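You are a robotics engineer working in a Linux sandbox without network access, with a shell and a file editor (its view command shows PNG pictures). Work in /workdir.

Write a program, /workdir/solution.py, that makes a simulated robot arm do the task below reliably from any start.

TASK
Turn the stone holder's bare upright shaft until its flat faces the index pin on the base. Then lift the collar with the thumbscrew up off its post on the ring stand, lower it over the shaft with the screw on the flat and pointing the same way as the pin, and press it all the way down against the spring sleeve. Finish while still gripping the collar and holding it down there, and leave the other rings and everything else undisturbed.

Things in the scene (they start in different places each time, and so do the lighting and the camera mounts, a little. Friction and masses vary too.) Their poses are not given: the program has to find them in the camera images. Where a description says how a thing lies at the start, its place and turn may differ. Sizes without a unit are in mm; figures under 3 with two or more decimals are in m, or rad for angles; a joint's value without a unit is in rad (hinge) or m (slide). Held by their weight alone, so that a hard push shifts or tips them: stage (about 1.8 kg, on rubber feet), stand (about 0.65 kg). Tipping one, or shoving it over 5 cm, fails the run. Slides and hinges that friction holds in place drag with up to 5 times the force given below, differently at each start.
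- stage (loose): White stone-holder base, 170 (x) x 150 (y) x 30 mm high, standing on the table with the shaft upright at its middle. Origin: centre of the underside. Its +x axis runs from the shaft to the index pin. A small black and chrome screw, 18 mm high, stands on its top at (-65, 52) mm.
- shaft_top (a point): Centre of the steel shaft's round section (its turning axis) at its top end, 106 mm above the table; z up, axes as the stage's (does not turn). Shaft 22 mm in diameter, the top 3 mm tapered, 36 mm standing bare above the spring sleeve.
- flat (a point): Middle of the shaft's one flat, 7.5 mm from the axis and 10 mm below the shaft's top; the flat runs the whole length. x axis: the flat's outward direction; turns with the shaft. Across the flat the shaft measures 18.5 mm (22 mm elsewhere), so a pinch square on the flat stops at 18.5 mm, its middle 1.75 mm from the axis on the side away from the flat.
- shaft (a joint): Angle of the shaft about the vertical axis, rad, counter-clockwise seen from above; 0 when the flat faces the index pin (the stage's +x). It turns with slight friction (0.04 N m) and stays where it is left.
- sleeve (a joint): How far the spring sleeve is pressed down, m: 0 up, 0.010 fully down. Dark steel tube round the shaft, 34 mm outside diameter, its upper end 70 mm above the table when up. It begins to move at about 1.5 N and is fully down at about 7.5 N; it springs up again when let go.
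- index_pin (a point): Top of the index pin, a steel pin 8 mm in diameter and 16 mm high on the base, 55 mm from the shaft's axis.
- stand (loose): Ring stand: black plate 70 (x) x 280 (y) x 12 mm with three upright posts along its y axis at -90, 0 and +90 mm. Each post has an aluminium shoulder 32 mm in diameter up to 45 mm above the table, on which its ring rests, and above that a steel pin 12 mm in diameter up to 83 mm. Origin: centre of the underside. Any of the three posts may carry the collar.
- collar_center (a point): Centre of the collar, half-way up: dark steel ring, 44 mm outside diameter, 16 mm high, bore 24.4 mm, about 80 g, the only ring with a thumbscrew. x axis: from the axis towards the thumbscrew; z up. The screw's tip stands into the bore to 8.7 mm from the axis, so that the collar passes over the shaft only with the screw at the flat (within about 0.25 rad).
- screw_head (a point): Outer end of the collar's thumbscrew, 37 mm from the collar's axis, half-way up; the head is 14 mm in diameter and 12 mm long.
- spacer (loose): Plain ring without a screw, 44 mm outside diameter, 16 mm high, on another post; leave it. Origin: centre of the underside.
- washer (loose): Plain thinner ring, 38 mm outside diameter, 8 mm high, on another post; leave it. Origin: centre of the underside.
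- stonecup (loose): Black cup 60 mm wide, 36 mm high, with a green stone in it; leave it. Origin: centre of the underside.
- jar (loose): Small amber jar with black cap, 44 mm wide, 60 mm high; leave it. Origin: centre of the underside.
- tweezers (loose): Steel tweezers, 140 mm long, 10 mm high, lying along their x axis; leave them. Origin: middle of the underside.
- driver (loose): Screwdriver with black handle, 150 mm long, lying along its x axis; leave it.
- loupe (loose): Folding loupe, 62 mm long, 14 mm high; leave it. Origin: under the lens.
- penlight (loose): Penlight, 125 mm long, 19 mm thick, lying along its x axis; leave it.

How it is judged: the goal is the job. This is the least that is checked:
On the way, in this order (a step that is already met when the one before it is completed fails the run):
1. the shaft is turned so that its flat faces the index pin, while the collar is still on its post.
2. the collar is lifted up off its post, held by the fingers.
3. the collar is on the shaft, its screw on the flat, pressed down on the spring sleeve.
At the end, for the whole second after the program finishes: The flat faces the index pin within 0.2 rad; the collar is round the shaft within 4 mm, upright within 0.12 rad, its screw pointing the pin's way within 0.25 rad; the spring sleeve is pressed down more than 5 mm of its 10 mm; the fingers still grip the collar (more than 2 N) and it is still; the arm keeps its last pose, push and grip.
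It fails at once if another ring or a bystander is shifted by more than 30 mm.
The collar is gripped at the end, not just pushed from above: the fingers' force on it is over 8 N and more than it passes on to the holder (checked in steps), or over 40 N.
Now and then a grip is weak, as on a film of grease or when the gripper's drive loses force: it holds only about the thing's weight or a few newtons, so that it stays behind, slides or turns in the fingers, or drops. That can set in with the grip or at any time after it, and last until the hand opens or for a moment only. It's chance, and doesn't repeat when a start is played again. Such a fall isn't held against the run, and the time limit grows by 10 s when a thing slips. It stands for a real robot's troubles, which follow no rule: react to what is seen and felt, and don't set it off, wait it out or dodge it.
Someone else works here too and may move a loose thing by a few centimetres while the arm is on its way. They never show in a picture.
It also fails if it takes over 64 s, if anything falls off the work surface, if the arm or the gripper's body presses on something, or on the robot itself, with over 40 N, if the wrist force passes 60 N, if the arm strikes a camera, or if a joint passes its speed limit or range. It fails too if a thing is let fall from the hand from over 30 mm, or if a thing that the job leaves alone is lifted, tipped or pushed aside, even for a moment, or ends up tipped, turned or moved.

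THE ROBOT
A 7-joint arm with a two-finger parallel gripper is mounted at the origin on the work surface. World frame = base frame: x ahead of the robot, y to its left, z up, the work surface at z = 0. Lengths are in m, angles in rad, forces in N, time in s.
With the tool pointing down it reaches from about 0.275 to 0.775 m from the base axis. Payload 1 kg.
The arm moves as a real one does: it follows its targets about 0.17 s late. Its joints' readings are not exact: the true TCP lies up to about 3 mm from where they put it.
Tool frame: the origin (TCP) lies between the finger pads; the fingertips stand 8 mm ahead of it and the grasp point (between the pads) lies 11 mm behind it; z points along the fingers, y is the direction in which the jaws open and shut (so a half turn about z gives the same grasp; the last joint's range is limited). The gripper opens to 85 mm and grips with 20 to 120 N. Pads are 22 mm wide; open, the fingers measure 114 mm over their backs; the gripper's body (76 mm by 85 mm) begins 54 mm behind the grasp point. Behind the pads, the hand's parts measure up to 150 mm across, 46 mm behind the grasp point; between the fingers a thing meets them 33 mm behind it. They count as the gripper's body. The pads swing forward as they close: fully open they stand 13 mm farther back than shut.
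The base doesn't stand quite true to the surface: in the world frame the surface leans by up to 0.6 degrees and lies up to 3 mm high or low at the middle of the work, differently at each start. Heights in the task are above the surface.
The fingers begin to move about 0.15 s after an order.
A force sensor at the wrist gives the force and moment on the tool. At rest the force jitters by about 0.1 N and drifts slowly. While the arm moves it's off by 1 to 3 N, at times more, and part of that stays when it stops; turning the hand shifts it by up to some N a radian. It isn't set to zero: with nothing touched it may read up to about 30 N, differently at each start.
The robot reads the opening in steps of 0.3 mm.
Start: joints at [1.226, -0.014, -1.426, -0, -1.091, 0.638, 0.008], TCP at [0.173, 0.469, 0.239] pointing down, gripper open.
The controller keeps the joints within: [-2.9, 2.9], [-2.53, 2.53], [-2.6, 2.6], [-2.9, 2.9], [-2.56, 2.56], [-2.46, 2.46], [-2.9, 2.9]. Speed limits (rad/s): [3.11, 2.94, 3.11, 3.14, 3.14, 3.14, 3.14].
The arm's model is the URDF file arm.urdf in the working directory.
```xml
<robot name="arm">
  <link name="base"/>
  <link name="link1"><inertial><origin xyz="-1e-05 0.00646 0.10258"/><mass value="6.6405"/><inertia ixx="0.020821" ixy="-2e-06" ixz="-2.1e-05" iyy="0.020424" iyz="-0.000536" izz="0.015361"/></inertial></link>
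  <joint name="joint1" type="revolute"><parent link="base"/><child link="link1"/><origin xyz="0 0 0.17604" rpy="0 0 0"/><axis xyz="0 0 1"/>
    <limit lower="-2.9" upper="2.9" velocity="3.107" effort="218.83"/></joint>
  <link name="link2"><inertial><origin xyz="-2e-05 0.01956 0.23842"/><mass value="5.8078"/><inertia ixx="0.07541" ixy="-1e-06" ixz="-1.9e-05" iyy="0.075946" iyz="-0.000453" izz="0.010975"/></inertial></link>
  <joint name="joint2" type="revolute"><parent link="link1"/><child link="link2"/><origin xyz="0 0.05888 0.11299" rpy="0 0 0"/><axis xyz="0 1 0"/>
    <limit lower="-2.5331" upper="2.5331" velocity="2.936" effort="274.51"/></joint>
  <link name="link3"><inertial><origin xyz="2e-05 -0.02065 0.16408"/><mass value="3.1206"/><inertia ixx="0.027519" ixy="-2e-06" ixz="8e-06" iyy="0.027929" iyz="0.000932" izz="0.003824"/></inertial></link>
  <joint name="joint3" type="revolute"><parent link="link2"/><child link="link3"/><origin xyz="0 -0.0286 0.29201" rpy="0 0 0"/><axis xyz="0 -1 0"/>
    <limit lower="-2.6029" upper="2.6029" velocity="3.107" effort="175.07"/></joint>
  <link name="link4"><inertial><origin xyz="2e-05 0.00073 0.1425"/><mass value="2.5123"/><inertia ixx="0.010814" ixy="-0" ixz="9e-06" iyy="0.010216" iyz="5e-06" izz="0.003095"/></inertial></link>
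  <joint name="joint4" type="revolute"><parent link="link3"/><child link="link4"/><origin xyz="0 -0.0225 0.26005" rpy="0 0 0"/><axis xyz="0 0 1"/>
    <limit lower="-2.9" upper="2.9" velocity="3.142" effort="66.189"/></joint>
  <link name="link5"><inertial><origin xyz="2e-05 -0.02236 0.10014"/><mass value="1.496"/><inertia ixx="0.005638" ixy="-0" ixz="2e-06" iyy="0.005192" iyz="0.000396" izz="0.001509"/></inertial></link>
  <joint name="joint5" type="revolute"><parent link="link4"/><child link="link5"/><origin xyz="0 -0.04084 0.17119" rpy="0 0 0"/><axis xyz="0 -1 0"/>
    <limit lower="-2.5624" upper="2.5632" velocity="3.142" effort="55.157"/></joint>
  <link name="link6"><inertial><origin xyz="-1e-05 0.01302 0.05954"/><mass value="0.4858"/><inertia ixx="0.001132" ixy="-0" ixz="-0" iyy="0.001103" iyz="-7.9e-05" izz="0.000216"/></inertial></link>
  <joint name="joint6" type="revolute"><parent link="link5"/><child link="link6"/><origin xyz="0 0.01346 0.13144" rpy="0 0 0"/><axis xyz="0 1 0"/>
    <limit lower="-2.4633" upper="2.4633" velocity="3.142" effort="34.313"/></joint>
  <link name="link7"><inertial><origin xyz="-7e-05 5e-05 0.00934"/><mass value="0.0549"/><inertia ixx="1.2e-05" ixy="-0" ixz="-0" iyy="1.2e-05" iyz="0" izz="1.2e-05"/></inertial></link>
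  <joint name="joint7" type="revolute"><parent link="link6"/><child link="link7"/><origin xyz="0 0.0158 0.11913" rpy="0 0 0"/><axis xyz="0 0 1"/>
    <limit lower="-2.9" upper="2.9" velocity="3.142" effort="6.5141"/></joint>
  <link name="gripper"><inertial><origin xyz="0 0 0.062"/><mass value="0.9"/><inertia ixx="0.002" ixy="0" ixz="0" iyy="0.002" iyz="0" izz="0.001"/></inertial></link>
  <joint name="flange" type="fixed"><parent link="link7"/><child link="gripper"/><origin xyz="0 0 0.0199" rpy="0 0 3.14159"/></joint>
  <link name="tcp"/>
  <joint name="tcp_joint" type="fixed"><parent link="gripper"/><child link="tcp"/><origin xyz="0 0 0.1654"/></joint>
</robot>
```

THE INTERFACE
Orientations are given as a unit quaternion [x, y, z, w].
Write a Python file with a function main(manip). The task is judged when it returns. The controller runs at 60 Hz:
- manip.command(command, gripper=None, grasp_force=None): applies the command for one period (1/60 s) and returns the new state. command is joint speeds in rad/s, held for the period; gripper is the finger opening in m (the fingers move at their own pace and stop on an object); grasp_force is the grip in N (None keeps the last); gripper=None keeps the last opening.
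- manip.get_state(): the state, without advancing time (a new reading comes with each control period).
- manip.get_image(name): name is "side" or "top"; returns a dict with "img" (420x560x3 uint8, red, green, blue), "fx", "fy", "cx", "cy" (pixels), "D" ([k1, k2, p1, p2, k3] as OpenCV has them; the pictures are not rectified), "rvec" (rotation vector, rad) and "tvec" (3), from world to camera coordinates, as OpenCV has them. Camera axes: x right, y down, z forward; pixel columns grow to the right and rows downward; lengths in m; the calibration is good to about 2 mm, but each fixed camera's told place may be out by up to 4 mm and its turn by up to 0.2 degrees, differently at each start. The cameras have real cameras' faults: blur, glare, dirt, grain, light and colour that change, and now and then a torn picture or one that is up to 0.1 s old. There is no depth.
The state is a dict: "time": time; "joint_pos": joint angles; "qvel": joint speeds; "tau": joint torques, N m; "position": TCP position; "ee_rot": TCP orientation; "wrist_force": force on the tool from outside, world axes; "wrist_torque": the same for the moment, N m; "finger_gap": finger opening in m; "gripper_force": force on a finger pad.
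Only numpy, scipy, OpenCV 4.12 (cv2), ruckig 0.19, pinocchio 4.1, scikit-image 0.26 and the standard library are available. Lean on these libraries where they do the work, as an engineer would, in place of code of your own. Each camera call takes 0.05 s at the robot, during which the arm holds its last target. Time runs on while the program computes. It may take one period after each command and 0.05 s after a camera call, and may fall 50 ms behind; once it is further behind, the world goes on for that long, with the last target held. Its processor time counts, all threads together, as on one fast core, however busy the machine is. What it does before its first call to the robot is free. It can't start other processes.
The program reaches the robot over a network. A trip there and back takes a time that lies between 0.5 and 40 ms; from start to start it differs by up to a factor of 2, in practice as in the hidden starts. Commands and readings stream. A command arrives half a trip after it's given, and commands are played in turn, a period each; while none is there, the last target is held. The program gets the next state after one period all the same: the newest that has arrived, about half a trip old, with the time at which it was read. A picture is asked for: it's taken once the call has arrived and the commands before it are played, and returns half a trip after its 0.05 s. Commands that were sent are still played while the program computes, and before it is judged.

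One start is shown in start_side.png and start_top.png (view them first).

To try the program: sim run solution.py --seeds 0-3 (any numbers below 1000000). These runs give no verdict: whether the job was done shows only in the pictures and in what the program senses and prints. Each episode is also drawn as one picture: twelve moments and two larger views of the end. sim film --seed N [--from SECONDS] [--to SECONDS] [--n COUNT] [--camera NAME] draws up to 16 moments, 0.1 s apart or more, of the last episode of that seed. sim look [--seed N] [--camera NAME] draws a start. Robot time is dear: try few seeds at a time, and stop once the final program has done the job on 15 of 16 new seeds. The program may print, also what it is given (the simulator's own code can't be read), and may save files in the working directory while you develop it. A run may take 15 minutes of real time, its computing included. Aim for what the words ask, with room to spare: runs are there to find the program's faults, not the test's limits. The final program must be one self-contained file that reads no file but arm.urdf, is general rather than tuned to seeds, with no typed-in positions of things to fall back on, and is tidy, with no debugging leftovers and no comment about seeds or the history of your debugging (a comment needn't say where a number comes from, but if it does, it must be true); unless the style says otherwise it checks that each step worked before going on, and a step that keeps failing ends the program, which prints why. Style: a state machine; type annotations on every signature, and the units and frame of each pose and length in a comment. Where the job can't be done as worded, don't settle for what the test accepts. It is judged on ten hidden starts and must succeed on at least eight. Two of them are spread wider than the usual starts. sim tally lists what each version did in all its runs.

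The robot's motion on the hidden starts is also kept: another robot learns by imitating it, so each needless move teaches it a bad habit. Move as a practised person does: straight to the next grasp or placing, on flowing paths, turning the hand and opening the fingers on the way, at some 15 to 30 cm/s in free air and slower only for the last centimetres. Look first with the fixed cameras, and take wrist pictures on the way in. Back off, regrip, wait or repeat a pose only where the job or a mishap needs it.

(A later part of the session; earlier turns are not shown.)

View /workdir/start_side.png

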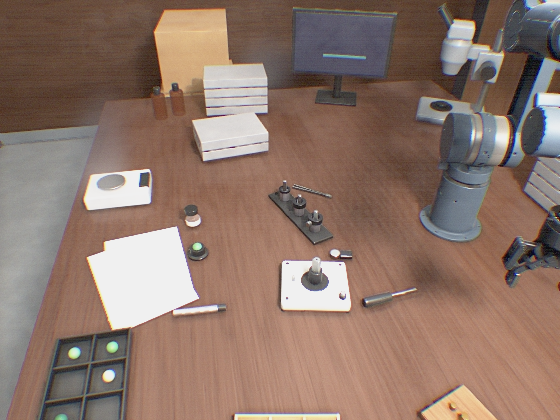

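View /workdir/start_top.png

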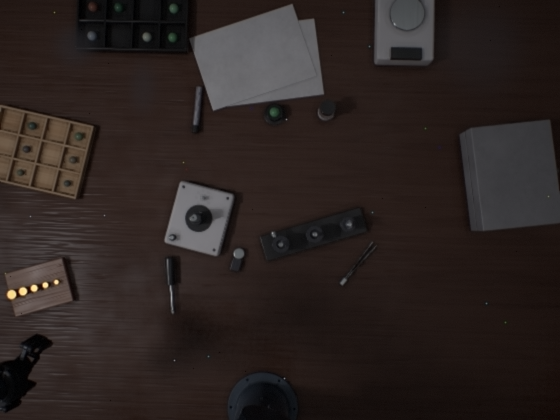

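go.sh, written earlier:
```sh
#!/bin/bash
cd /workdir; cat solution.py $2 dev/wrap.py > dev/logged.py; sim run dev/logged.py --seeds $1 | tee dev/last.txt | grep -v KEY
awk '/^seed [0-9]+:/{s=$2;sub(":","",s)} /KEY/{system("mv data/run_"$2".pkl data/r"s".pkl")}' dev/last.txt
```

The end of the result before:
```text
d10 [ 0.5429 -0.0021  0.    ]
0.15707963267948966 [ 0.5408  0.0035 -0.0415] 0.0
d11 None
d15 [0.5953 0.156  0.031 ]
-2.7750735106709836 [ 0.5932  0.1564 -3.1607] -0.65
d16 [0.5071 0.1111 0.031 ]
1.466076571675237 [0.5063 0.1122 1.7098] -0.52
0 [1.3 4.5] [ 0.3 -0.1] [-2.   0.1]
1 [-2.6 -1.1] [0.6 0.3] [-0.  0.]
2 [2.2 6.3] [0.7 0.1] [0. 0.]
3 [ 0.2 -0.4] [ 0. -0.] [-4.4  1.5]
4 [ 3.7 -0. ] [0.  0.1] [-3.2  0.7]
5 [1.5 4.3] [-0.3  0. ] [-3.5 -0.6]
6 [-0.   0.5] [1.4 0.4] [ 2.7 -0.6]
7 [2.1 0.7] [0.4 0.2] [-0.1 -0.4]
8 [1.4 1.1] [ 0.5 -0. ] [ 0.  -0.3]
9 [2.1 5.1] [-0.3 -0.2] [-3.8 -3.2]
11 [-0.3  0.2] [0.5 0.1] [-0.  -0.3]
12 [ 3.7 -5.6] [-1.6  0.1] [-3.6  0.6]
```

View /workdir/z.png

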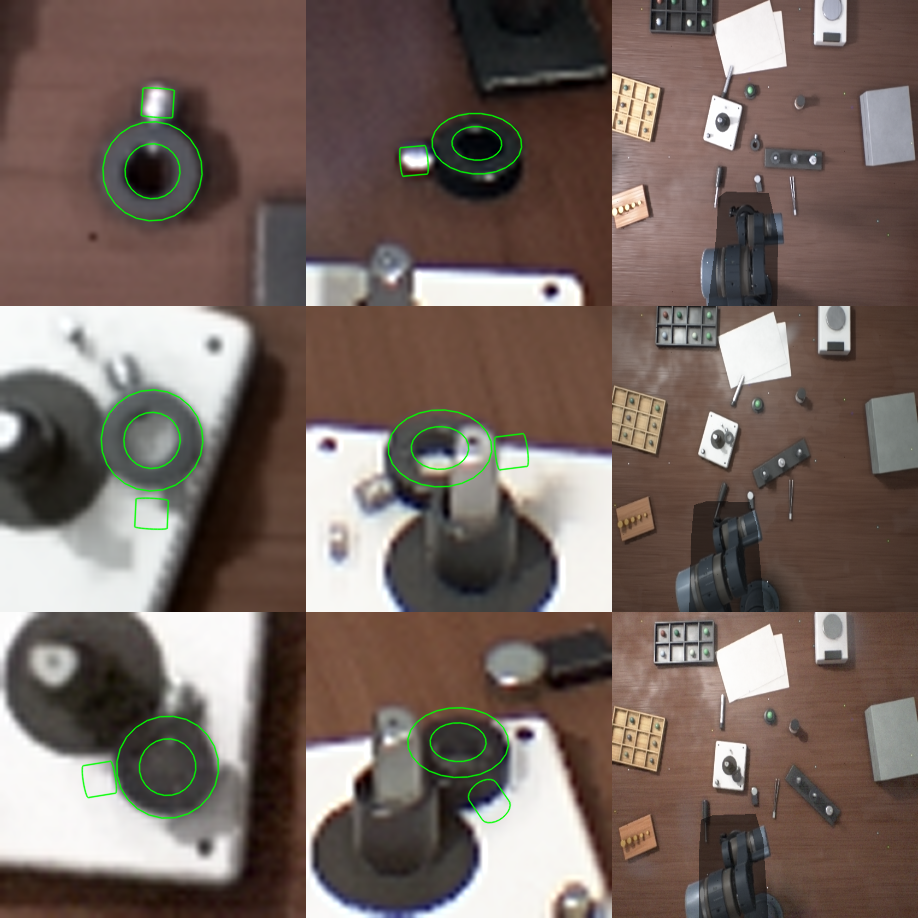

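```bash
cd /workdir; PYTHONPATH=dev python - <<'E'
from ed import *
between("def fit_collar","def ring_map",'''def fit_collar(views: Sequence[View], start: Array, z: float, play: float,
               below: list[Face], above: list[Face], shape: list[Face] = COLLAR) -> Array:
    """Planar pose of the collar with its underside at height z, about `play` from `start` (m, world),
    drawn between the faces `below` and `above` it."""
    patches = [Patch(view, extent(placed(shape, start, z)), 3) for view in views]
    return fit([patch for patch in patches if patch.share > 0.6], lambda p: below + placed(shape, p, z) + above,
               start, (0.001, 0.001, 0.04), (play, play, 0.5))


def collar_on_post(views: Sequence[View], stand: Array, start: Array, play: float) -> Array:
    """Planar pose of the collar on a post of the stand, about `play` m from `start`."""
    return fit_collar(views, start, SHOULDER_Z, play, placed(STAND_BODY, stand), placed(STAND_PINS, stand))


''')
between("def fallen_yaw","def roomiest_skew",'''def fallen_pose(befores: Sequence[View], views: Sequence[View], place: Array, ground: list[Face],
                shift: Array, last_yaw: float) -> Array:
    """Planar pose of a collar lying at about `place` among the faces `ground`, which has moved by `shift`
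    (x, y) since the top and side views `befores`; all m, world. Its screw is where something narrow
    has appeared beside it, most likely near `last_yaw` (rad, world), as it pointed before the fall."""
    middle = fit_collar(views[:1], np.array([*place[:2], 0]), place[2], 0.006, ground, [], COLLAR[:3])[:2]
    yaws = np.arange(120) * np.pi / 60
    heads = level(middle + SCREW_REACH * heading(yaws).T, place[2] + COLLAR_HEIGHT / 2)
    score = np.full(len(yaws), 0.03)
    for before, view, weight in zip(befores, views, (1.0, 0.5)):
        old, new = sample(before, before.image, heads - [*shift, 0]), sample(view, view.image, heads)
        change = np.log((new + 10) / (old + 10))
        change = gaussian_filter1d(np.linalg.norm(change - np.median(change, 0), axis=1), 2, mode="wrap")
        score += weight * np.maximum(change - np.maximum(np.roll(change, 8), np.roll(change, -8)), 0)
        if place[2] < STAGE_Z:
            score += weight * sample(view, glints(view), heads)
    yaw = wrap(yaws[np.argmax(score * (0.25 + np.exp(3 * (np.cos(yaws - last_yaw) - 1))))])
    return fit_collar(views[:1], np.array([*middle, yaw]), place[2], 0.001, ground, [])


''')
rep("fit_collar(views, self.stand.pose, rough, SHOULDER_Z, 0.001)","collar_on_post(views, self.stand.pose, rough, 0.001)")
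rep("fit_collar(views, stand, rough, SHOULDER_Z, 0.004)","collar_on_post(views, stand, rough, 0.004)")
between("            yaw = fallen_yaw","            self.skew = roomiest",'''            befores = [self.first_top, self.stage.first_view.shifted(side_error)]
            ground = placed(STAGE_BODY, stage) + placed(STAND_BODY, stand)
            self.collar = fallen_pose(befores, views, place, ground, shift, last_yaw)
''')
rep("        lost_at = self.robot.position[:2]\n","        lost_at, last_yaw = self.robot.position[:2], self.robot.target[3] + self.in_hand[2]\n")
rep('''    @property
    def holding(''','''    @property
    def collar_place(self) -> Array:
        """Where the arm finds the resting collar (x, y; m, world). The offset was felt at the shaft; at
        the stand, part of the change in the cameras' disagreement along x is put down to the top one."""
        drift = 0.4 * (self.stand.side_error[0] - self.stage.side_error[0]) * (self.collar_z == SHOULDER_Z)
        return self.collar[:2] + self.shaft.offset + [np.clip(drift, -0.002, 0.002), 0]

    @property
    def holding(''')
rep("place = self.collar[:2] + self.shaft.offset\n","place = self.collar_place\n")
rep("(self.collar[:2] + self.shaft.offset - robot.position[:2])","(self.collar_place - robot.position[:2])")
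save()
t=open('dev/t8.py').read()
i=t.index("    y=fallen_yaw");j=t.index("print(y,c")
t=t[:i]+"    y=0;c=fallen_pose([T0,S0.shifted(se)],[T,S.shifted(se)],pl,placed(STAGE_BODY,j['stage'])+placed(STAND_BODY,j['stand']),(j['stage']-P[6][4]['stage'])[:2]*(pl[2]>.03),j['target'][3]);"+t[j:]
open('dev/t8.py','w').write(t)
E
python dev/t8.py d10 d15 d16
```

View /workdir/z.png

```text
d10 [ 0.5429 -0.0021  0.    ]
0 [ 0.5405  0.0046 -0.0657] 0.0
d15 [0.5953 0.156  0.031 ]
0 [0.593  0.1568 0.4398] 0.65
d16 [0.5071 0.1111 0.031 ]
0 [ 0.5068  0.1129 -0.3097] 0.65
```

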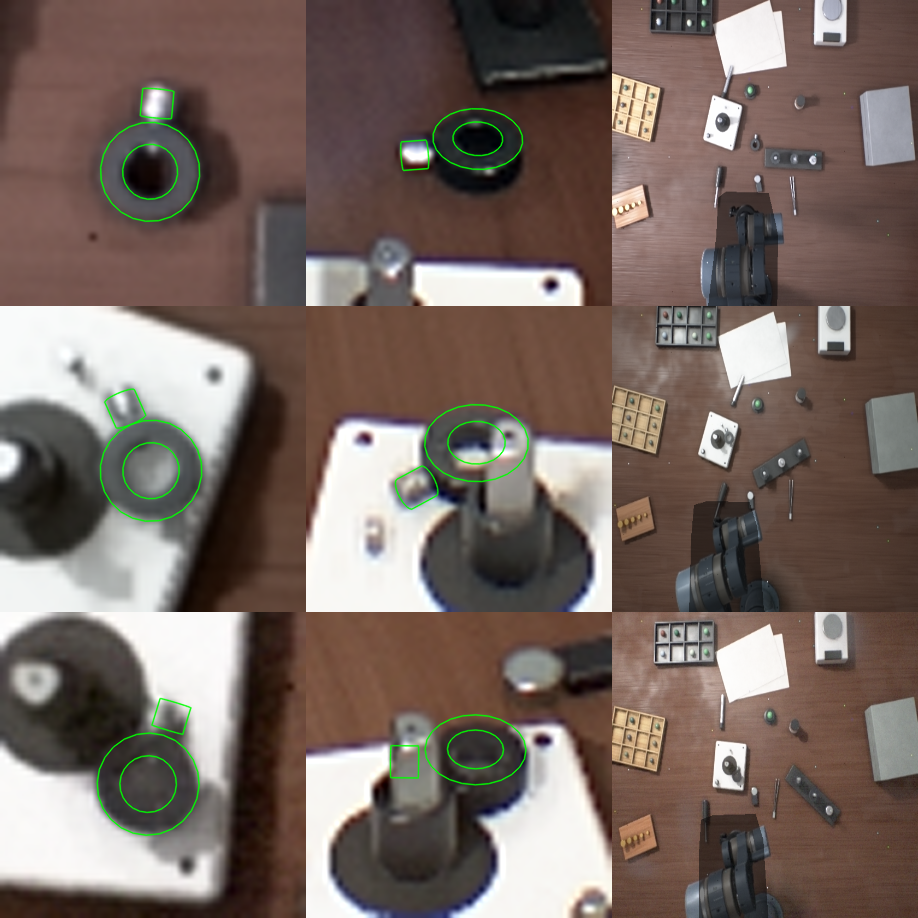

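```bash
cd /workdir; sed "s/<0.26/<0.004/" dev/f_drop.py > dev/f_hover.py; sed "s/<0.26/<0.02 and self.position[2]<0.11/" dev/f_drop.py > dev/f_thr.py
(dev/go.sh 15 dev/f_stage.py; dev/go.sh 17 dev/f_hover.py; dev/go.sh 18 dev/f_thr.py; dev/go.sh 14 dev/f_off.py) | cut -c1-175
```

```text
seed 15: ran (25.02 s, 0.61 s of it while the program computed)
  peaks (forces smoothed over 0.04 s; joint_speed as a share of its limit): {'wrist_N': 17.99, 'joint_speed': 0.39}
  printed:
      0.0 survey        w 85.3 Fxy 0 Fz 0..0 flat 0.89 p 0.50 back 0.008 off [-3.27 -1.44] Tz 0.000 stage [590.23 211.42  -0.32]
      5.4 pinch_shaft   w 18.8 Fxy 6 Fz -1..13 flat 0.95 p 0.97 back 0.002 off [-1.6  -0.35] Tz 0.069 stage [590.23 211.42  -0.32]
      7.4 turn_shaft    w 63.9 Fxy 8 Fz -1..7 flat 0.00 p 0.95 back 0.000 off [-0.48 -1.89] Tz -0.009 stage [590.23 211.42  -0.32]
    The collar slipped out of the fingers.
     12.6 carry_collar  w 37.4 Fxy 3 Fz -2..13 z 140.9 Fz 0.4 in_hand [-0.8  0.   0. ] collar [510.18 -93.94   0.51] err [-13.54 -39.46] stage [590.23 211.42]
     14.2 find_collar   w 63.9 Fxy 2 Fz -2..1 z 179.7 Fz 0.6 in_hand [-0.8  0.   0. ] collar [574.29 162.96   0.15] err [-277.65  -97.16] cz 0.031
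     19.6 carry_collar  w 44.0 Fxy 4 Fz -2..14 z 140.6 Fz 0.4 in_hand [-0.91  0.   -0.65] collar [574.29 162.96   0.15] err [-1.71 -9.39] stage [590.23 211.42]
     21.2 thread_collar w 43.8 Fxy 2 Fz 0..2 z 99.1 Fz 0.7 in_hand [-0.91  0.   -0.65] collar [574.29 162.96   0.15] err [0.54 0.16]
     23.7 press_collar  w 44.6 Fxy 4 Fz 0..19 z 61.4 Fz 18.7 in_hand [-0.91  0.   -0.65] collar [574.29 162.96   0.15] err [1.15 0.43]
    Done: the collar is held down on the shaft.
seed 15 drawn, picture: /workdir/pics/film_28_15.png
1 run
seed 17: ran (23.52 s, 0.72 s of it while the program computed)
  peaks (forces smoothed over 0.04 s; joint_speed as a share of its limit): {'wrist_N': 18.12, 'joint_speed': 0.34}
  printed:
      0.0 survey        w 85.3 Fxy 0 Fz 0..0 flat 0.41 p 0.34 back 0.023 off [ 2.34 -3.09] Tz 0.000 stage [583.8   59.99  -0.09]
      5.1 pinch_shaft   w 20.2 Fxy 4 Fz -1..6 flat 0.64 p 0.96 back 0.011 off [ 2.8  -2.94] Tz 0.161 stage [583.8   59.99  -0.09]
      6.3 turn_shaft    w 20.2 Fxy 11 Fz 6..16 flat -0.01 p 0.80 back 0.003 off [ 3.31 -4.16] Tz 0.420 stage [583.8   59.99  -0.09]
      8.1 pinch_shaft   w 18.8 Fxy 2 Fz -3..1 flat 0.02 p 0.99 back 0.000 off [ 3.54 -4.91] Tz 0.141 stage [583.8   59.99  -0.09]
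      8.7 turn_shaft    w 63.9 Fxy 1 Fz -2..1 flat 0.02 p 0.99 back 0.000 off [ 3.54 -4.91] Tz -0.000 stage [583.8   59.99  -0.09]
     14.1 carry_collar  w 43.9 Fxy 3 Fz -2..10 z 137.2 Fz 0.3 in_hand [-0.96  0.    0.  ] collar [ 627.5  -242.74   -0.22] err [ 3.51 -7.79] stage [583.8   59.99]
    The collar slipped out of the fingers.
     14.5 thread_collar w 38.7 Fxy 1 Fz 0..2 z 130.9 Fz 0.9 in_hand [-0.96  0.    0.  ] collar [ 627.5  -242.74   -0.22] err [-0.03 -1.03]
     16.2 find_collar   w 63.9 Fxy 2 Fz -0..2 z 180.2 Fz 0.6 in_hand [-0.96  0.    0.  ] collar [583.8   59.99  -0.09] err [-259.2   -23.02] cz 0.098
    The fingers did not close on the collar.
    Stopped: the lost collar was not found.
seed 17 drawn, picture: /workdir/pics/film_29_17.png
1 run
seed 18: stopped at 22.59 s: the force at the wrist passed 60 N (22.59 s, 0.99 s of it while the program computed)
  peaks (forces smoothed over 0.04 s; joint_speed as a share of its limit): {'wrist_N': 68.3, 'joint_speed': 0.55}; upsets: ['stage was moved 35 mm at 2.4 s']
  printed:
      0.0 survey        w 85.3 Fxy 0 Fz 0..0 flat -0.39 p 0.30 back 0.081 off [-4.96 -2.07] Tz 0.000 stage [515.93 201.48  -0.29]
      6.0 pinch_shaft   w 22.0 Fxy 11 Fz -5..9 flat 1.55 p 0.22 back 0.195 off [-3.66 -3.12] Tz 0.013 stage [546.08 217.96  -0.29]
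      8.5 pinch_shaft   w 19.4 Fxy 9 Fz -1..6 flat 1.44 p 0.89 back 0.062 off [-3.04 -2.34] Tz -0.137 stage [546.08 217.96  -0.29]
     11.0 turn_shaft    w 63.9 Fxy 5 Fz -8..6 flat 0.00 p 0.92 back 0.001 off [-2.71 -2.24] Tz -0.440 stage [546.08 217.96  -0.29]
     16.3 carry_collar  w 44.3 Fxy 3 Fz -3..12 z 139.7 Fz -0.1 in_hand [-0.62  0.    0.  ] collar [625.27  -6.96   0.85] err [ 7.17 -6.66] stage [546.08 217.96]
    The collar slipped out of the fingers.
     17.8 thread_collar w 38.7 Fxy 3 Fz -0..2 z 101.0 Fz 1.3 in_hand [-0.62  0.    0.  ] collar [625.27  -6.96   0.85] err [1.23 0.48]
     19.6 find_collar   w 63.9 Fxy 2 Fz -1..2 z 181.3 Fz 0.7 in_hand [-0.62  0.    0.  ] collar [451.91 145.59  -0.13] err [-236.13  -90.18] cz 0.0
    The open hand met something on its way down.
seed 18 drawn, picture: /workdir/pics/film_30_18.png
1 run
seed 14: ran (19.16 s, 0.51 s of it while the program computed)
  peaks (forces smoothed over 0.04 s; joint_speed as a share of its limit): {'wrist_N': 23.58, 'joint_speed': 0.4}
  printed:
      0.0 survey        w 85.3 Fxy 0 Fz 0..0 flat 1.03 p 0.55 back 0.011 off [-1.61 -1.74] Tz 0.000 stage [482.43 113.63   0.25]
      4.9 pinch_shaft   w 18.6 Fxy 2 Fz -1..6 flat 1.06 p 1.00 back 0.001 off [-1.55 -1.53] Tz 0.128 stage [482.43 113.63   0.25]
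      7.2 turn_shaft    w 63.9 Fxy 13 Fz -1..19 flat 0.01 p 1.00 back 0.000 off [ 0.14 -1.95] Tz 0.137 stage [482.43 113.63   0.25]
    injected [-4.89  2.53]
     13.1 carry_collar  w 43.7 Fxy 2 Fz -1..14 z 138.2 Fz 0.6 in_hand [-5.81  2.53  0.  ] collar [ 456.43 -261.07    0.02] err [-2.79 -7.02] stage [482.43 113.63]
    The collar did not go over the shaft.
     15.0 thread_collar w 43.7 Fxy 4 Fz -0..25 z 124.8 Fz 0.3 in_hand [-2.99  1.5   0.  ] collar [ 456.43 -261.07    0.02] err [ 3.08 -0.27]
     16.3 thread_collar w 43.7 Fxy 6 Fz -0..5 z 99.4 Fz 2.0 in_hand [-2.99  1.5   0.  ] collar [ 456.43 -261.07    0.02] err [-2.52 -0.36]
     17.8 press_collar  w 43.8 Fxy 6 Fz 1..20 z 72.7 Fz 19.4 in_hand [-2.99  1.5   0.  ] collar [ 456.43 -261.07    0.02] err [-2.48  0.07]
    Done: the collar is held down on the shaft.
seed 14 drawn, picture: /workdir/pics/film_31_14.png
1 run
```

```bash
cd /workdir; cp data/r17.pkl data/d17.pkl; cp data/r18.pkl data/d18.pkl; cp data/r15.pkl data/d15b.pkl; sed -i 's/75,55,5/50,40,7/' dev/v5.py; python dev/v5.py d17 d18; python dev/pl.py 15 grasp,carry,thread,press 9 | tail -42 | cut -c1-150
```

View /workdir/z.png

```text
carry_ 12.47 c [ 68.7 275.9 134.9] -0.2 p [ 60.  234.3 140.6] F [ 0.  -0.4  0.4] T [ 0.01 -0.05 -0.08] g 45.8 0.0
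grasp_ 17.61 c [ 64.  256.9  40. ] 0.8 p [ 64.2 256.6  47.4] F [-1.1 -0.6  0.3] T [-0.01  0.05  0.01] g 55.1 0.0
grasp_ 17.76 c [ 64.  256.9  40. ] 0.8 p [ 63.9 256.6  41.2] F [-0.9 -0.9  0.2] T [-0.01  0.06 -0.02] g 55.1 0.0
grasp_ 17.91 c [ 64.  256.9  40. ] 0.8 p [ 64.7 257.1  41.2] F [-1.  -0.6  0.5] T [-0.01  0.06  0.  ] g 49.6 0.0
grasp_ 18.06 c [ 64.  256.9  40. ] 0.8 p [ 64.9 257.2  41.2] F [-2.7 -0.9  8.9] T [-0.09  0.32 -0.02] g 43.7 13.9
carry_ 18.21 c [ 64.1 256.9  42.1] 0.8 p [ 65.  257.1  41.3] F [-3.6 -1.5 14. ] T [-0.16  0.5  -0.02] g 43.2 23.8
carry_ 18.36 c [ 64.5 257.   56.4] 0.8 p [ 64.9 257.2  41.1] F [-1.4 -0.8  0.6] T [-0.    0.13  0.  ] g 42.9 28.6
carry_ 18.51 c [ 65.1 257.1  72.9] 0.8 p [ 61.2 256.1  47.6] F [-1.  -1.1 -1.5] T [-0.02  0.1   0.01] g 43.7 10.5
carry_ 18.66 c [ 65.6 257.1  89.4] 0.8 p [ 65.1 257.1  69. ] F [-0.6 -0.3  0.1] T [-0.    0.06 -0.  ] g 43.7 9.8
carry_ 18.81 c [ 66.1 257.2 105.9] 0.8 p [ 66.7 257.3  88.1] F [-1.1 -0.3  0.1] T [-0.02  0.07 -0.  ] g 43.7 9.8
carry_ 18.96 c [ 66.6 257.3 122.4] 0.8 p [ 66.7 257.4 104.3] F [-1.7 -1.2 -0.2] T [-0.01  0.06 -0.  ] g 43.7 9.8
carry_ 19.11 c [ 69.5 263.1 133.1] 0.77 p [ 67.4 257.6 120.8] F [-1.5 -0.2 -0.8] T [-0.02  0.08  0.01] g 43.7 9.8
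carry_ 19.26 c [ 73.1 278.4 133.9] 0.61 p [ 71.5 261.2 134.7] F [-1.  -1.4  0.2] T [-0.06  0.04 -0.  ] g 43.7 9.8
carry_ 19.41 c [ 76.7 294.  134.4] 0.42 p [ 74.  273.8 140.3] F [-0.4 -0.7  0.2] T [-0.03  0.06 -0.02] g 43.7 9.8
carry_ 19.56 c [ 80.3 305.1 134.8] 0.34 p [ 77.1 289.  140.4] F [-1.5 -0.2 -0.5] T [-0.01  0.03 -0.03] g 43.7 9.8
thread 19.79 c [ 80.8 305.6 134. ] 0.33 p [ 81.5 302.2 140.7] F [-0.2 -0.6  0.6] T [-0.02 -0.02 -0.  ] g 43.7 9.8
thread 19.94 c [ 80.8 305.6 126.7] 0.33 p [ 82.  304.1 138. ] F [-0.3 -0.6  0.7] T [-0.03 -0.01 -0.01] g 43.7 9.8
thread 20.09 c [ 80.8 305.6 121. ] 0.33 p [ 83.  305.5 132.7] F [ 0.4 -0.2  0.7] T [-0.02 -0.04 -0.  ] g 43.7 9.8
thread 20.24 c [ 80.8 305.6 117.3] 0.33 p [ 81.5 305.5 123.9] F [ 0.2 -0.7  0.4] T [-0.03 -0.01 -0.01] g 43.7 9.8
thread 20.39 c [ 80.8 305.6 114. ] 0.33 p [ 81.1 305.6 118.8] F [ 0.4 -0.4  0.2] T [-0.03 -0.01 -0.01] g 43.7 9.8
thread 20.54 c [ 80.8 305.6 110.7] 0.33 p [ 81.4 305.8 115.5] F [-0.1 -0.6  0.7] T [-0.01 -0.01 -0.01] g 43.7 9.5
thread 20.69 c [ 80.8 305.6 107.4] 0.33 p [ 81.3 305.8 112. ] F [-0.2 -0.7  0.7] T [-0.03 -0.01 -0.01] g 43.7 9.0
thread 20.84 c [ 80.8 305.6 103.8] 0.33 p [ 81.3 305.8 108.6] F [ 0.2 -0.6  0.6] T [-0.03 -0.02 -0.01] g 43.7 8.7
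thread 20.99 c [ 80.8 305.6  98.5] 0.33 p [ 81.3 305.8 105. ] F [-0.4 -0.8  1.7] T [-0.08  0.05 -0.  ] g 43.7 8.8
thread 21.14 c [ 80.8 305.6  91.7] 0.33 p [ 81.4 305.8  99.8] F [-0.7 -1.6  0.5] T [-0.07  0.07 -0.02] g 43.7 9.6
press_ 21.29 c [ 80.8 305.6  86.4] 0.33 p [ 81.3 305.8  93.2] F [ 0.2 -0.7  0.7] T [ 0.   -0.04 -0.01] g 43.5 9.8
press_ 21.44 c [ 80.8 305.6  81.1] 0.33 p [ 81.3 305.8  87.6] F [ 0.4 -0.3  0.6] T [-0.   -0.01 -0.02] g 43.5 9.8
press_ 21.59 c [ 80.8 305.6  77.4] 0.33 p [ 81.3 305.8  82.6] F [ 0.3 -0.7  2. ] T [-0.04 -0.02 -0.01] g 43.5 10.1
press_ 21.74 c [ 80.8 305.6  74.8] 0.33 p [ 81.5 305.9  79. ] F [-0.2 -0.6  2.3] T [-0.01 -0.01  0.  ] g 43.5 12.3
press_ 21.89 c [ 80.8 305.6  73. ] 0.33 p [ 81.5 305.9  76.2] F [-0.3 -0.   2. ] T [ 0.05 -0.01  0.  ] g 43.7 10.0
press_ 22.04 c [ 80.8 305.6  71.3] 0.33 p [ 81.3 305.8  74. ] F [ 0.  -0.4  2.2] T [ 0.06 -0.    0.  ] g 43.7 9.8
press_ 22.19 c [ 80.8 305.6  69.7] 0.33 p [ 81.4 305.8  72.3] F [-0.2 -0.8  2. ] T [ 0.06  0.   -0.01] g 43.7 9.8
press_ 22.34 c [ 80.8 305.6  68. ] 0.33 p [ 81.4 305.8  70.6] F [ 0.1 -0.3  2.9] T [ 0.09  0.04 -0.  ] g 42.4 64.5
press_ 22.49 c [ 80.8 305.6  66.4] 0.33 p [ 81.4 305.8  69.1] F [-0.2 -0.   3.9] T [ 0.11  0.09 -0.  ] g 42.4 64.6
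press_ 22.64 c [ 80.8 305.6  64.7] 0.33 p [ 81.4 305.8  67.5] F [-0.7 -0.5  4.4] T [ 0.12  0.13 -0.  ] g 42.4 64.7
press_ 22.79 c [ 80.8 305.6  63.1] 0.33 p [ 81.4 305.8  65.9] F [-1.1  0.1  5.7] T [0.12 0.16 0.  ] g 42.4 64.9
press_ 22.94 c [ 80.8 305.6  61.4] 0.33 p [ 81.4 305.9  64.2] F [-0.8  0.2  6.8] T [ 0.15  0.19 -0.  ] g 42.4 65.0
press_ 23.09 c [ 80.8 305.6  59.8] 0.33 p [ 81.5 305.9  62.7] F [-1.2  0.   7.6] T [ 0.16  0.25 -0.  ] g 42.4 65.1
press_ 23.24 c [ 80.8 305.6  58.1] 0.33 p [ 81.6 305.9  61.5] F [-3.2 -0.4 17.2] T [ 0.18  0.65 -0.01] g 42.4 66.2
press_ 23.39 c [ 80.8 305.6  59.1] 0.33 p [ 82.  306.   61.5] F [-3.  -1.3 18.6] T [-0.07  0.62 -0.  ] g 42.4 66.3
press_ 23.54 c [ 80.8 305.6  59.1] 0.33 p [ 82.  306.   61.4] F [-3.1 -1.6 18.6] T [-0.08  0.62 -0.  ] g 42.4 66.3
press_ 23.69 c [ 80.8 305.6  59.1] 0.33 p [ 82.  306.1  61.4] F [-3.1 -1.6 18.6] T [-0.09  0.62  0.  ] g 42.4 66.3
cp: cannot stat 'data/r18.pkl': No such file or directory
Traceback (most recent call last):
  File "/workdir/dev/v5.py", line 5, in <module>
    L,P=pickle.load(open(f'data/{s}.pkl','rb'))
                    ~~~~^^^^^^^^^^^^^^^^^^^^^^
FileNotFoundError: [Errno 2] No such file or directory: 'data/d18.pkl'
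```

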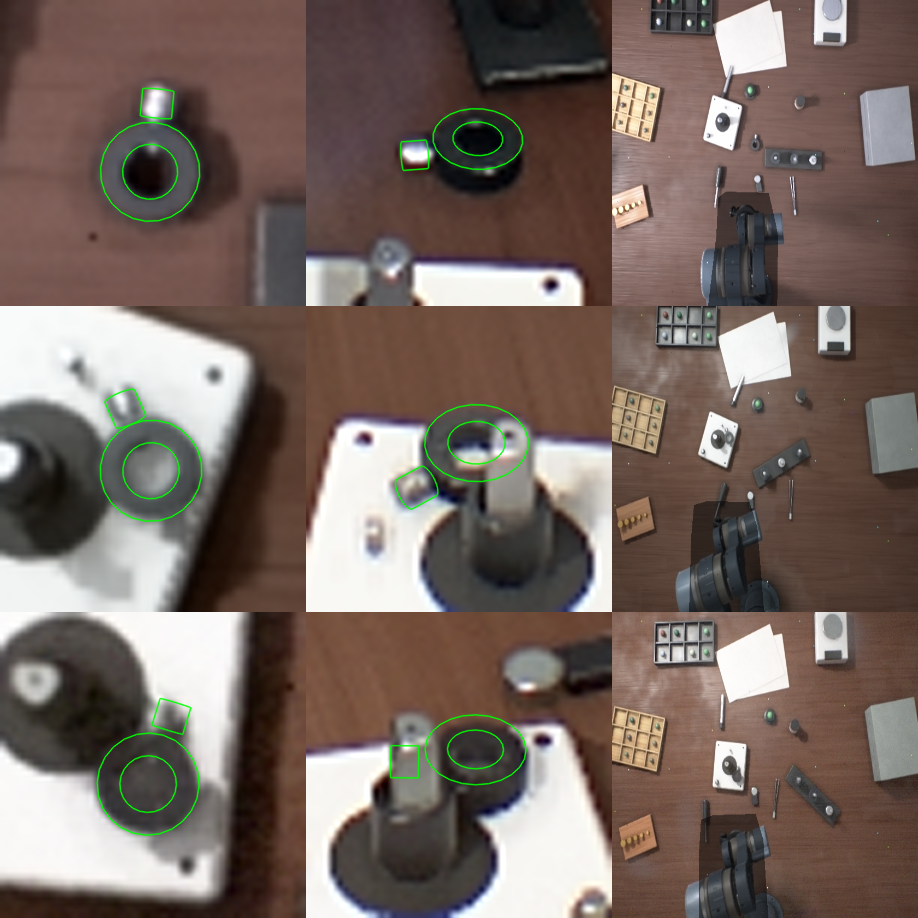

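```bash
cd /workdir; python dev/v5.py d17 d10
```

View /workdir/z.png

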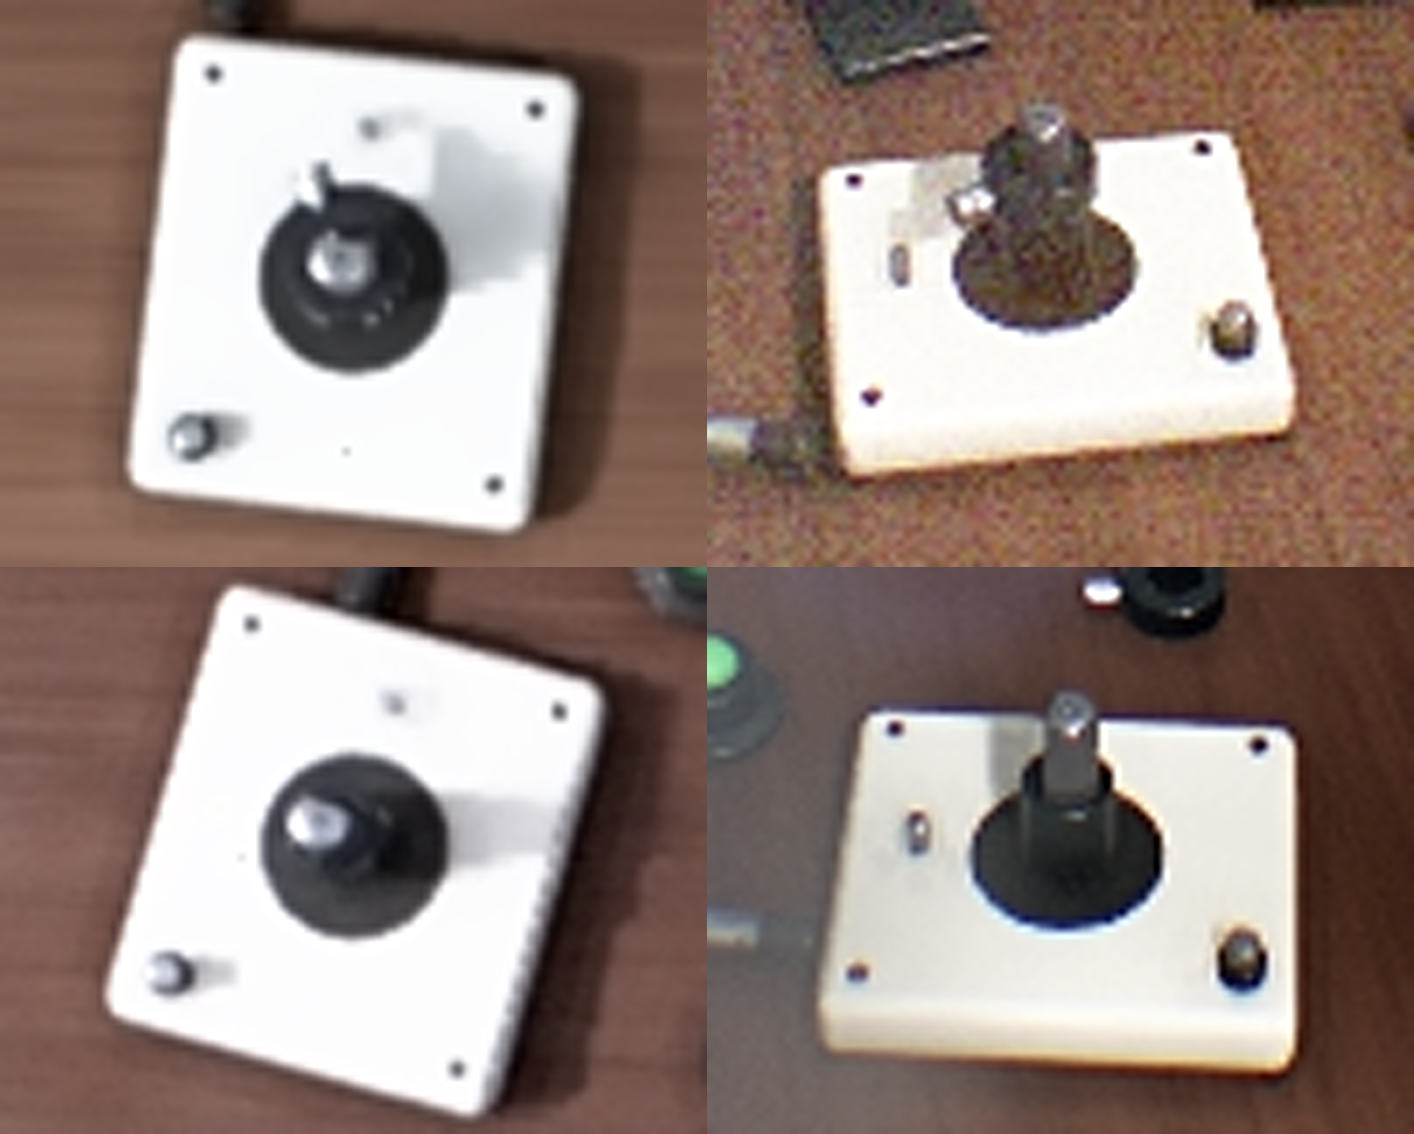

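```bash
cd /workdir; PYTHONPATH=dev python - <<'E'
from ed import *
between("def on_sleeve","def shaft_width",'')
rep("def ring_map",'''def on_sleeve(side: View, stage: Array) -> bool:
    """Whether the sleeve's outline in the side view fits better with the collar on it than without."""
    collar = [("sleeve" + paint[4:], points) for paint, points in placed(COLLAR[:2], stage, SLEEVE_Z)]
    shaft = placed(prism("shaft", circle(SHAFT_RADIUS), SLEEVE_Z + COLLAR_HEIGHT, SHAFT_Z), stage)
    errors = []
    for faces in (placed(STAGE, stage), placed(STAGE_BODY, stage) + collar + shaft):
        patch = Patch(side, extent(collar), 3)
        patch.learn(patch.cover(faces))
        errors.append(np.square(patch.misfit).sum())
    return bool(errors[1] < errors[0])


def collar_on_sleeve(views: Sequence[View], stage: Array) -> Array:
    """Planar pose of the collar round the shaft, its screw somewhere on the flat."""
    shaft = placed(prism("shaft", circle(SHAFT_RADIUS), SLEEVE_Z + COLLAR_HEIGHT, SHAFT_Z), stage)
    yaws = [fit_collar(views, stage + [0, 0, turn], SLEEVE_Z, 0.0005, placed(STAGE_BODY, stage), shaft)[2]
            for turn in (-0.2, 0.0, 0.2)]
    return stage + [0, 0, np.clip(np.median(yaws) - stage[2], -0.22, 0.22)]


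def ring_map''')
rep('''        elif at_shaft and on_sleeve(self.stage, side):
            self.collar, self.collar_z = stage.copy(), SLEEVE_Z''','''        elif at_shaft and on_sleeve(side, stage + self.stage.side_error):
            self.collar = collar_on_sleeve([top, side.shifted(self.stage.side_error[:2])], stage)
            self.collar_z = SLEEVE_Z''')
rep('''            robot.drive(10 * aside + [*robot.give(2.5), -sink, 0])
            aside *= 1 - 10 * PERIOD''','''            across = np.clip(10 * aside, -0.8, 0.8)
            robot.drive(across + [*robot.give(2.5), -sink, 0])
            aside -= across * PERIOD''')
between("    def descend(","    def squeeze(",'''    def descend(self, goal: Array, wary: bool = False) -> bool:
        """Lowers the open hand to the hand pose `goal`, the last part slowly if `wary`.
        Goes back up and returns False if it meets anything."""
        robot = self.robot
        robot.tare()

        def met() -> bool:
            return bool(np.linalg.norm(robot.wrench[:3]) > 8.0)

        legs = [(goal + [0, 0, 0.035, 0], 0.08, 0.005), (goal, 0.035, 0.0)] if wary else [(goal, NEAR_SPEED, 0.0)]
        if all(robot.move(*leg, unless=met) for leg in legs if leg[0][2] < robot.target[2]):
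            return True
        print("The open hand met something on its way down.")
        robot.recoil(CLEAR_Z)
        return False

''')
between("        if self.collar_z == SHOULDER_Z:\n            self.robot.opening","    def grasp_collar",'''        on_post = self.collar_z == SHOULDER_Z
        self.robot.opening = COLLAR_OPENING if on_post else NARROW_OPENING
        if on_post:
            self.approach(lambda: self.grasp_pose(OVER_POST_Z), self.check_stand)
        else:
            self.robot.move(self.grasp_pose(CLEAR_Z))
        down = self.descend(self.grasp_pose(self.collar_z + GRASP_RISE), wary=not on_post)
        return State.GRASP_COLLAR if down else State.FIND_COLLAR

''')
save()
E
cat > dev/t9.py <<'E'
from t8 import *
for s in 'd10 d11 d15 d15b d16 d17'.split():
    L,P=pickle.load(open(f'data/{s}.pkl','rb'))
    i=[k for k,p in enumerate(P) if p[0]=='find_collar' and p[1]=='top'][0];j=P[i][4]
    T0,S0,T,S=view(P[:3]),view(P[3:6]),view(P[i:i+3]),view(P[i+3:i+6])
    near=[r for t,r in L if t=='find_collar'][0][5:7]
    src=open('solution.py').read().replace("    return np.array([*places[at], floor[at]]) if","    print(round(score[at],2),places[at])\n    return np.array([*places[at], floor[at]]) if");g={'__name__':'solution'};exec(src,g);g['search_fallen'](T0,T,j['stage'],j['stand'],near)
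    print(s,on_sleeve(S,j['stage']+j['se']),collar_on_sleeve([T,S.shifted(j['se'][:2])],j['stage'])-j['stage'],[round(search_screw([T,S.shifted(j['sde'][:2])],p[None],SHOULDER_Z)[1],2) for p in posts(j['stand'])])
o=[]
for s in range(18):
    L,P=pickle.load(open(f'data/r{s}.pkl','rb'));j=P[6][4];o.append(on_sleeve(view(P[3:6]),j['stage']+j['se']))
print(o)
E
python dev/t9.py
```

```text
0.41 [ 0.5429 -0.0021]
d10 False [0.     0.     0.0301] [0.01, 0.02, 0.03]
0.06 [ 0.425  -0.0482]
d11 False [0.     0.     0.0258] [0.02, 0.01, 0.18]
0.29 [0.5953 0.156 ]
d15 False [0.     0.     0.0156] [0.07, 0.06, 0.07]
0.2 [0.5754 0.161 ]
d15b True [0.     0.     0.0729] [0.07, 0.06, 0.08]
0.31 [0.5071 0.1111]
d16 False [0.   0.   0.22] [0.04, 0.03, 0.04]
0.04 [ 0.3709 -0.006 ]
d17 True [0.   0.   0.22] [0.05, -0.01, 0.0]
[False, False, False, False, False, False, False, False, False, False, False, False, False, False, False, False, False, False]
```

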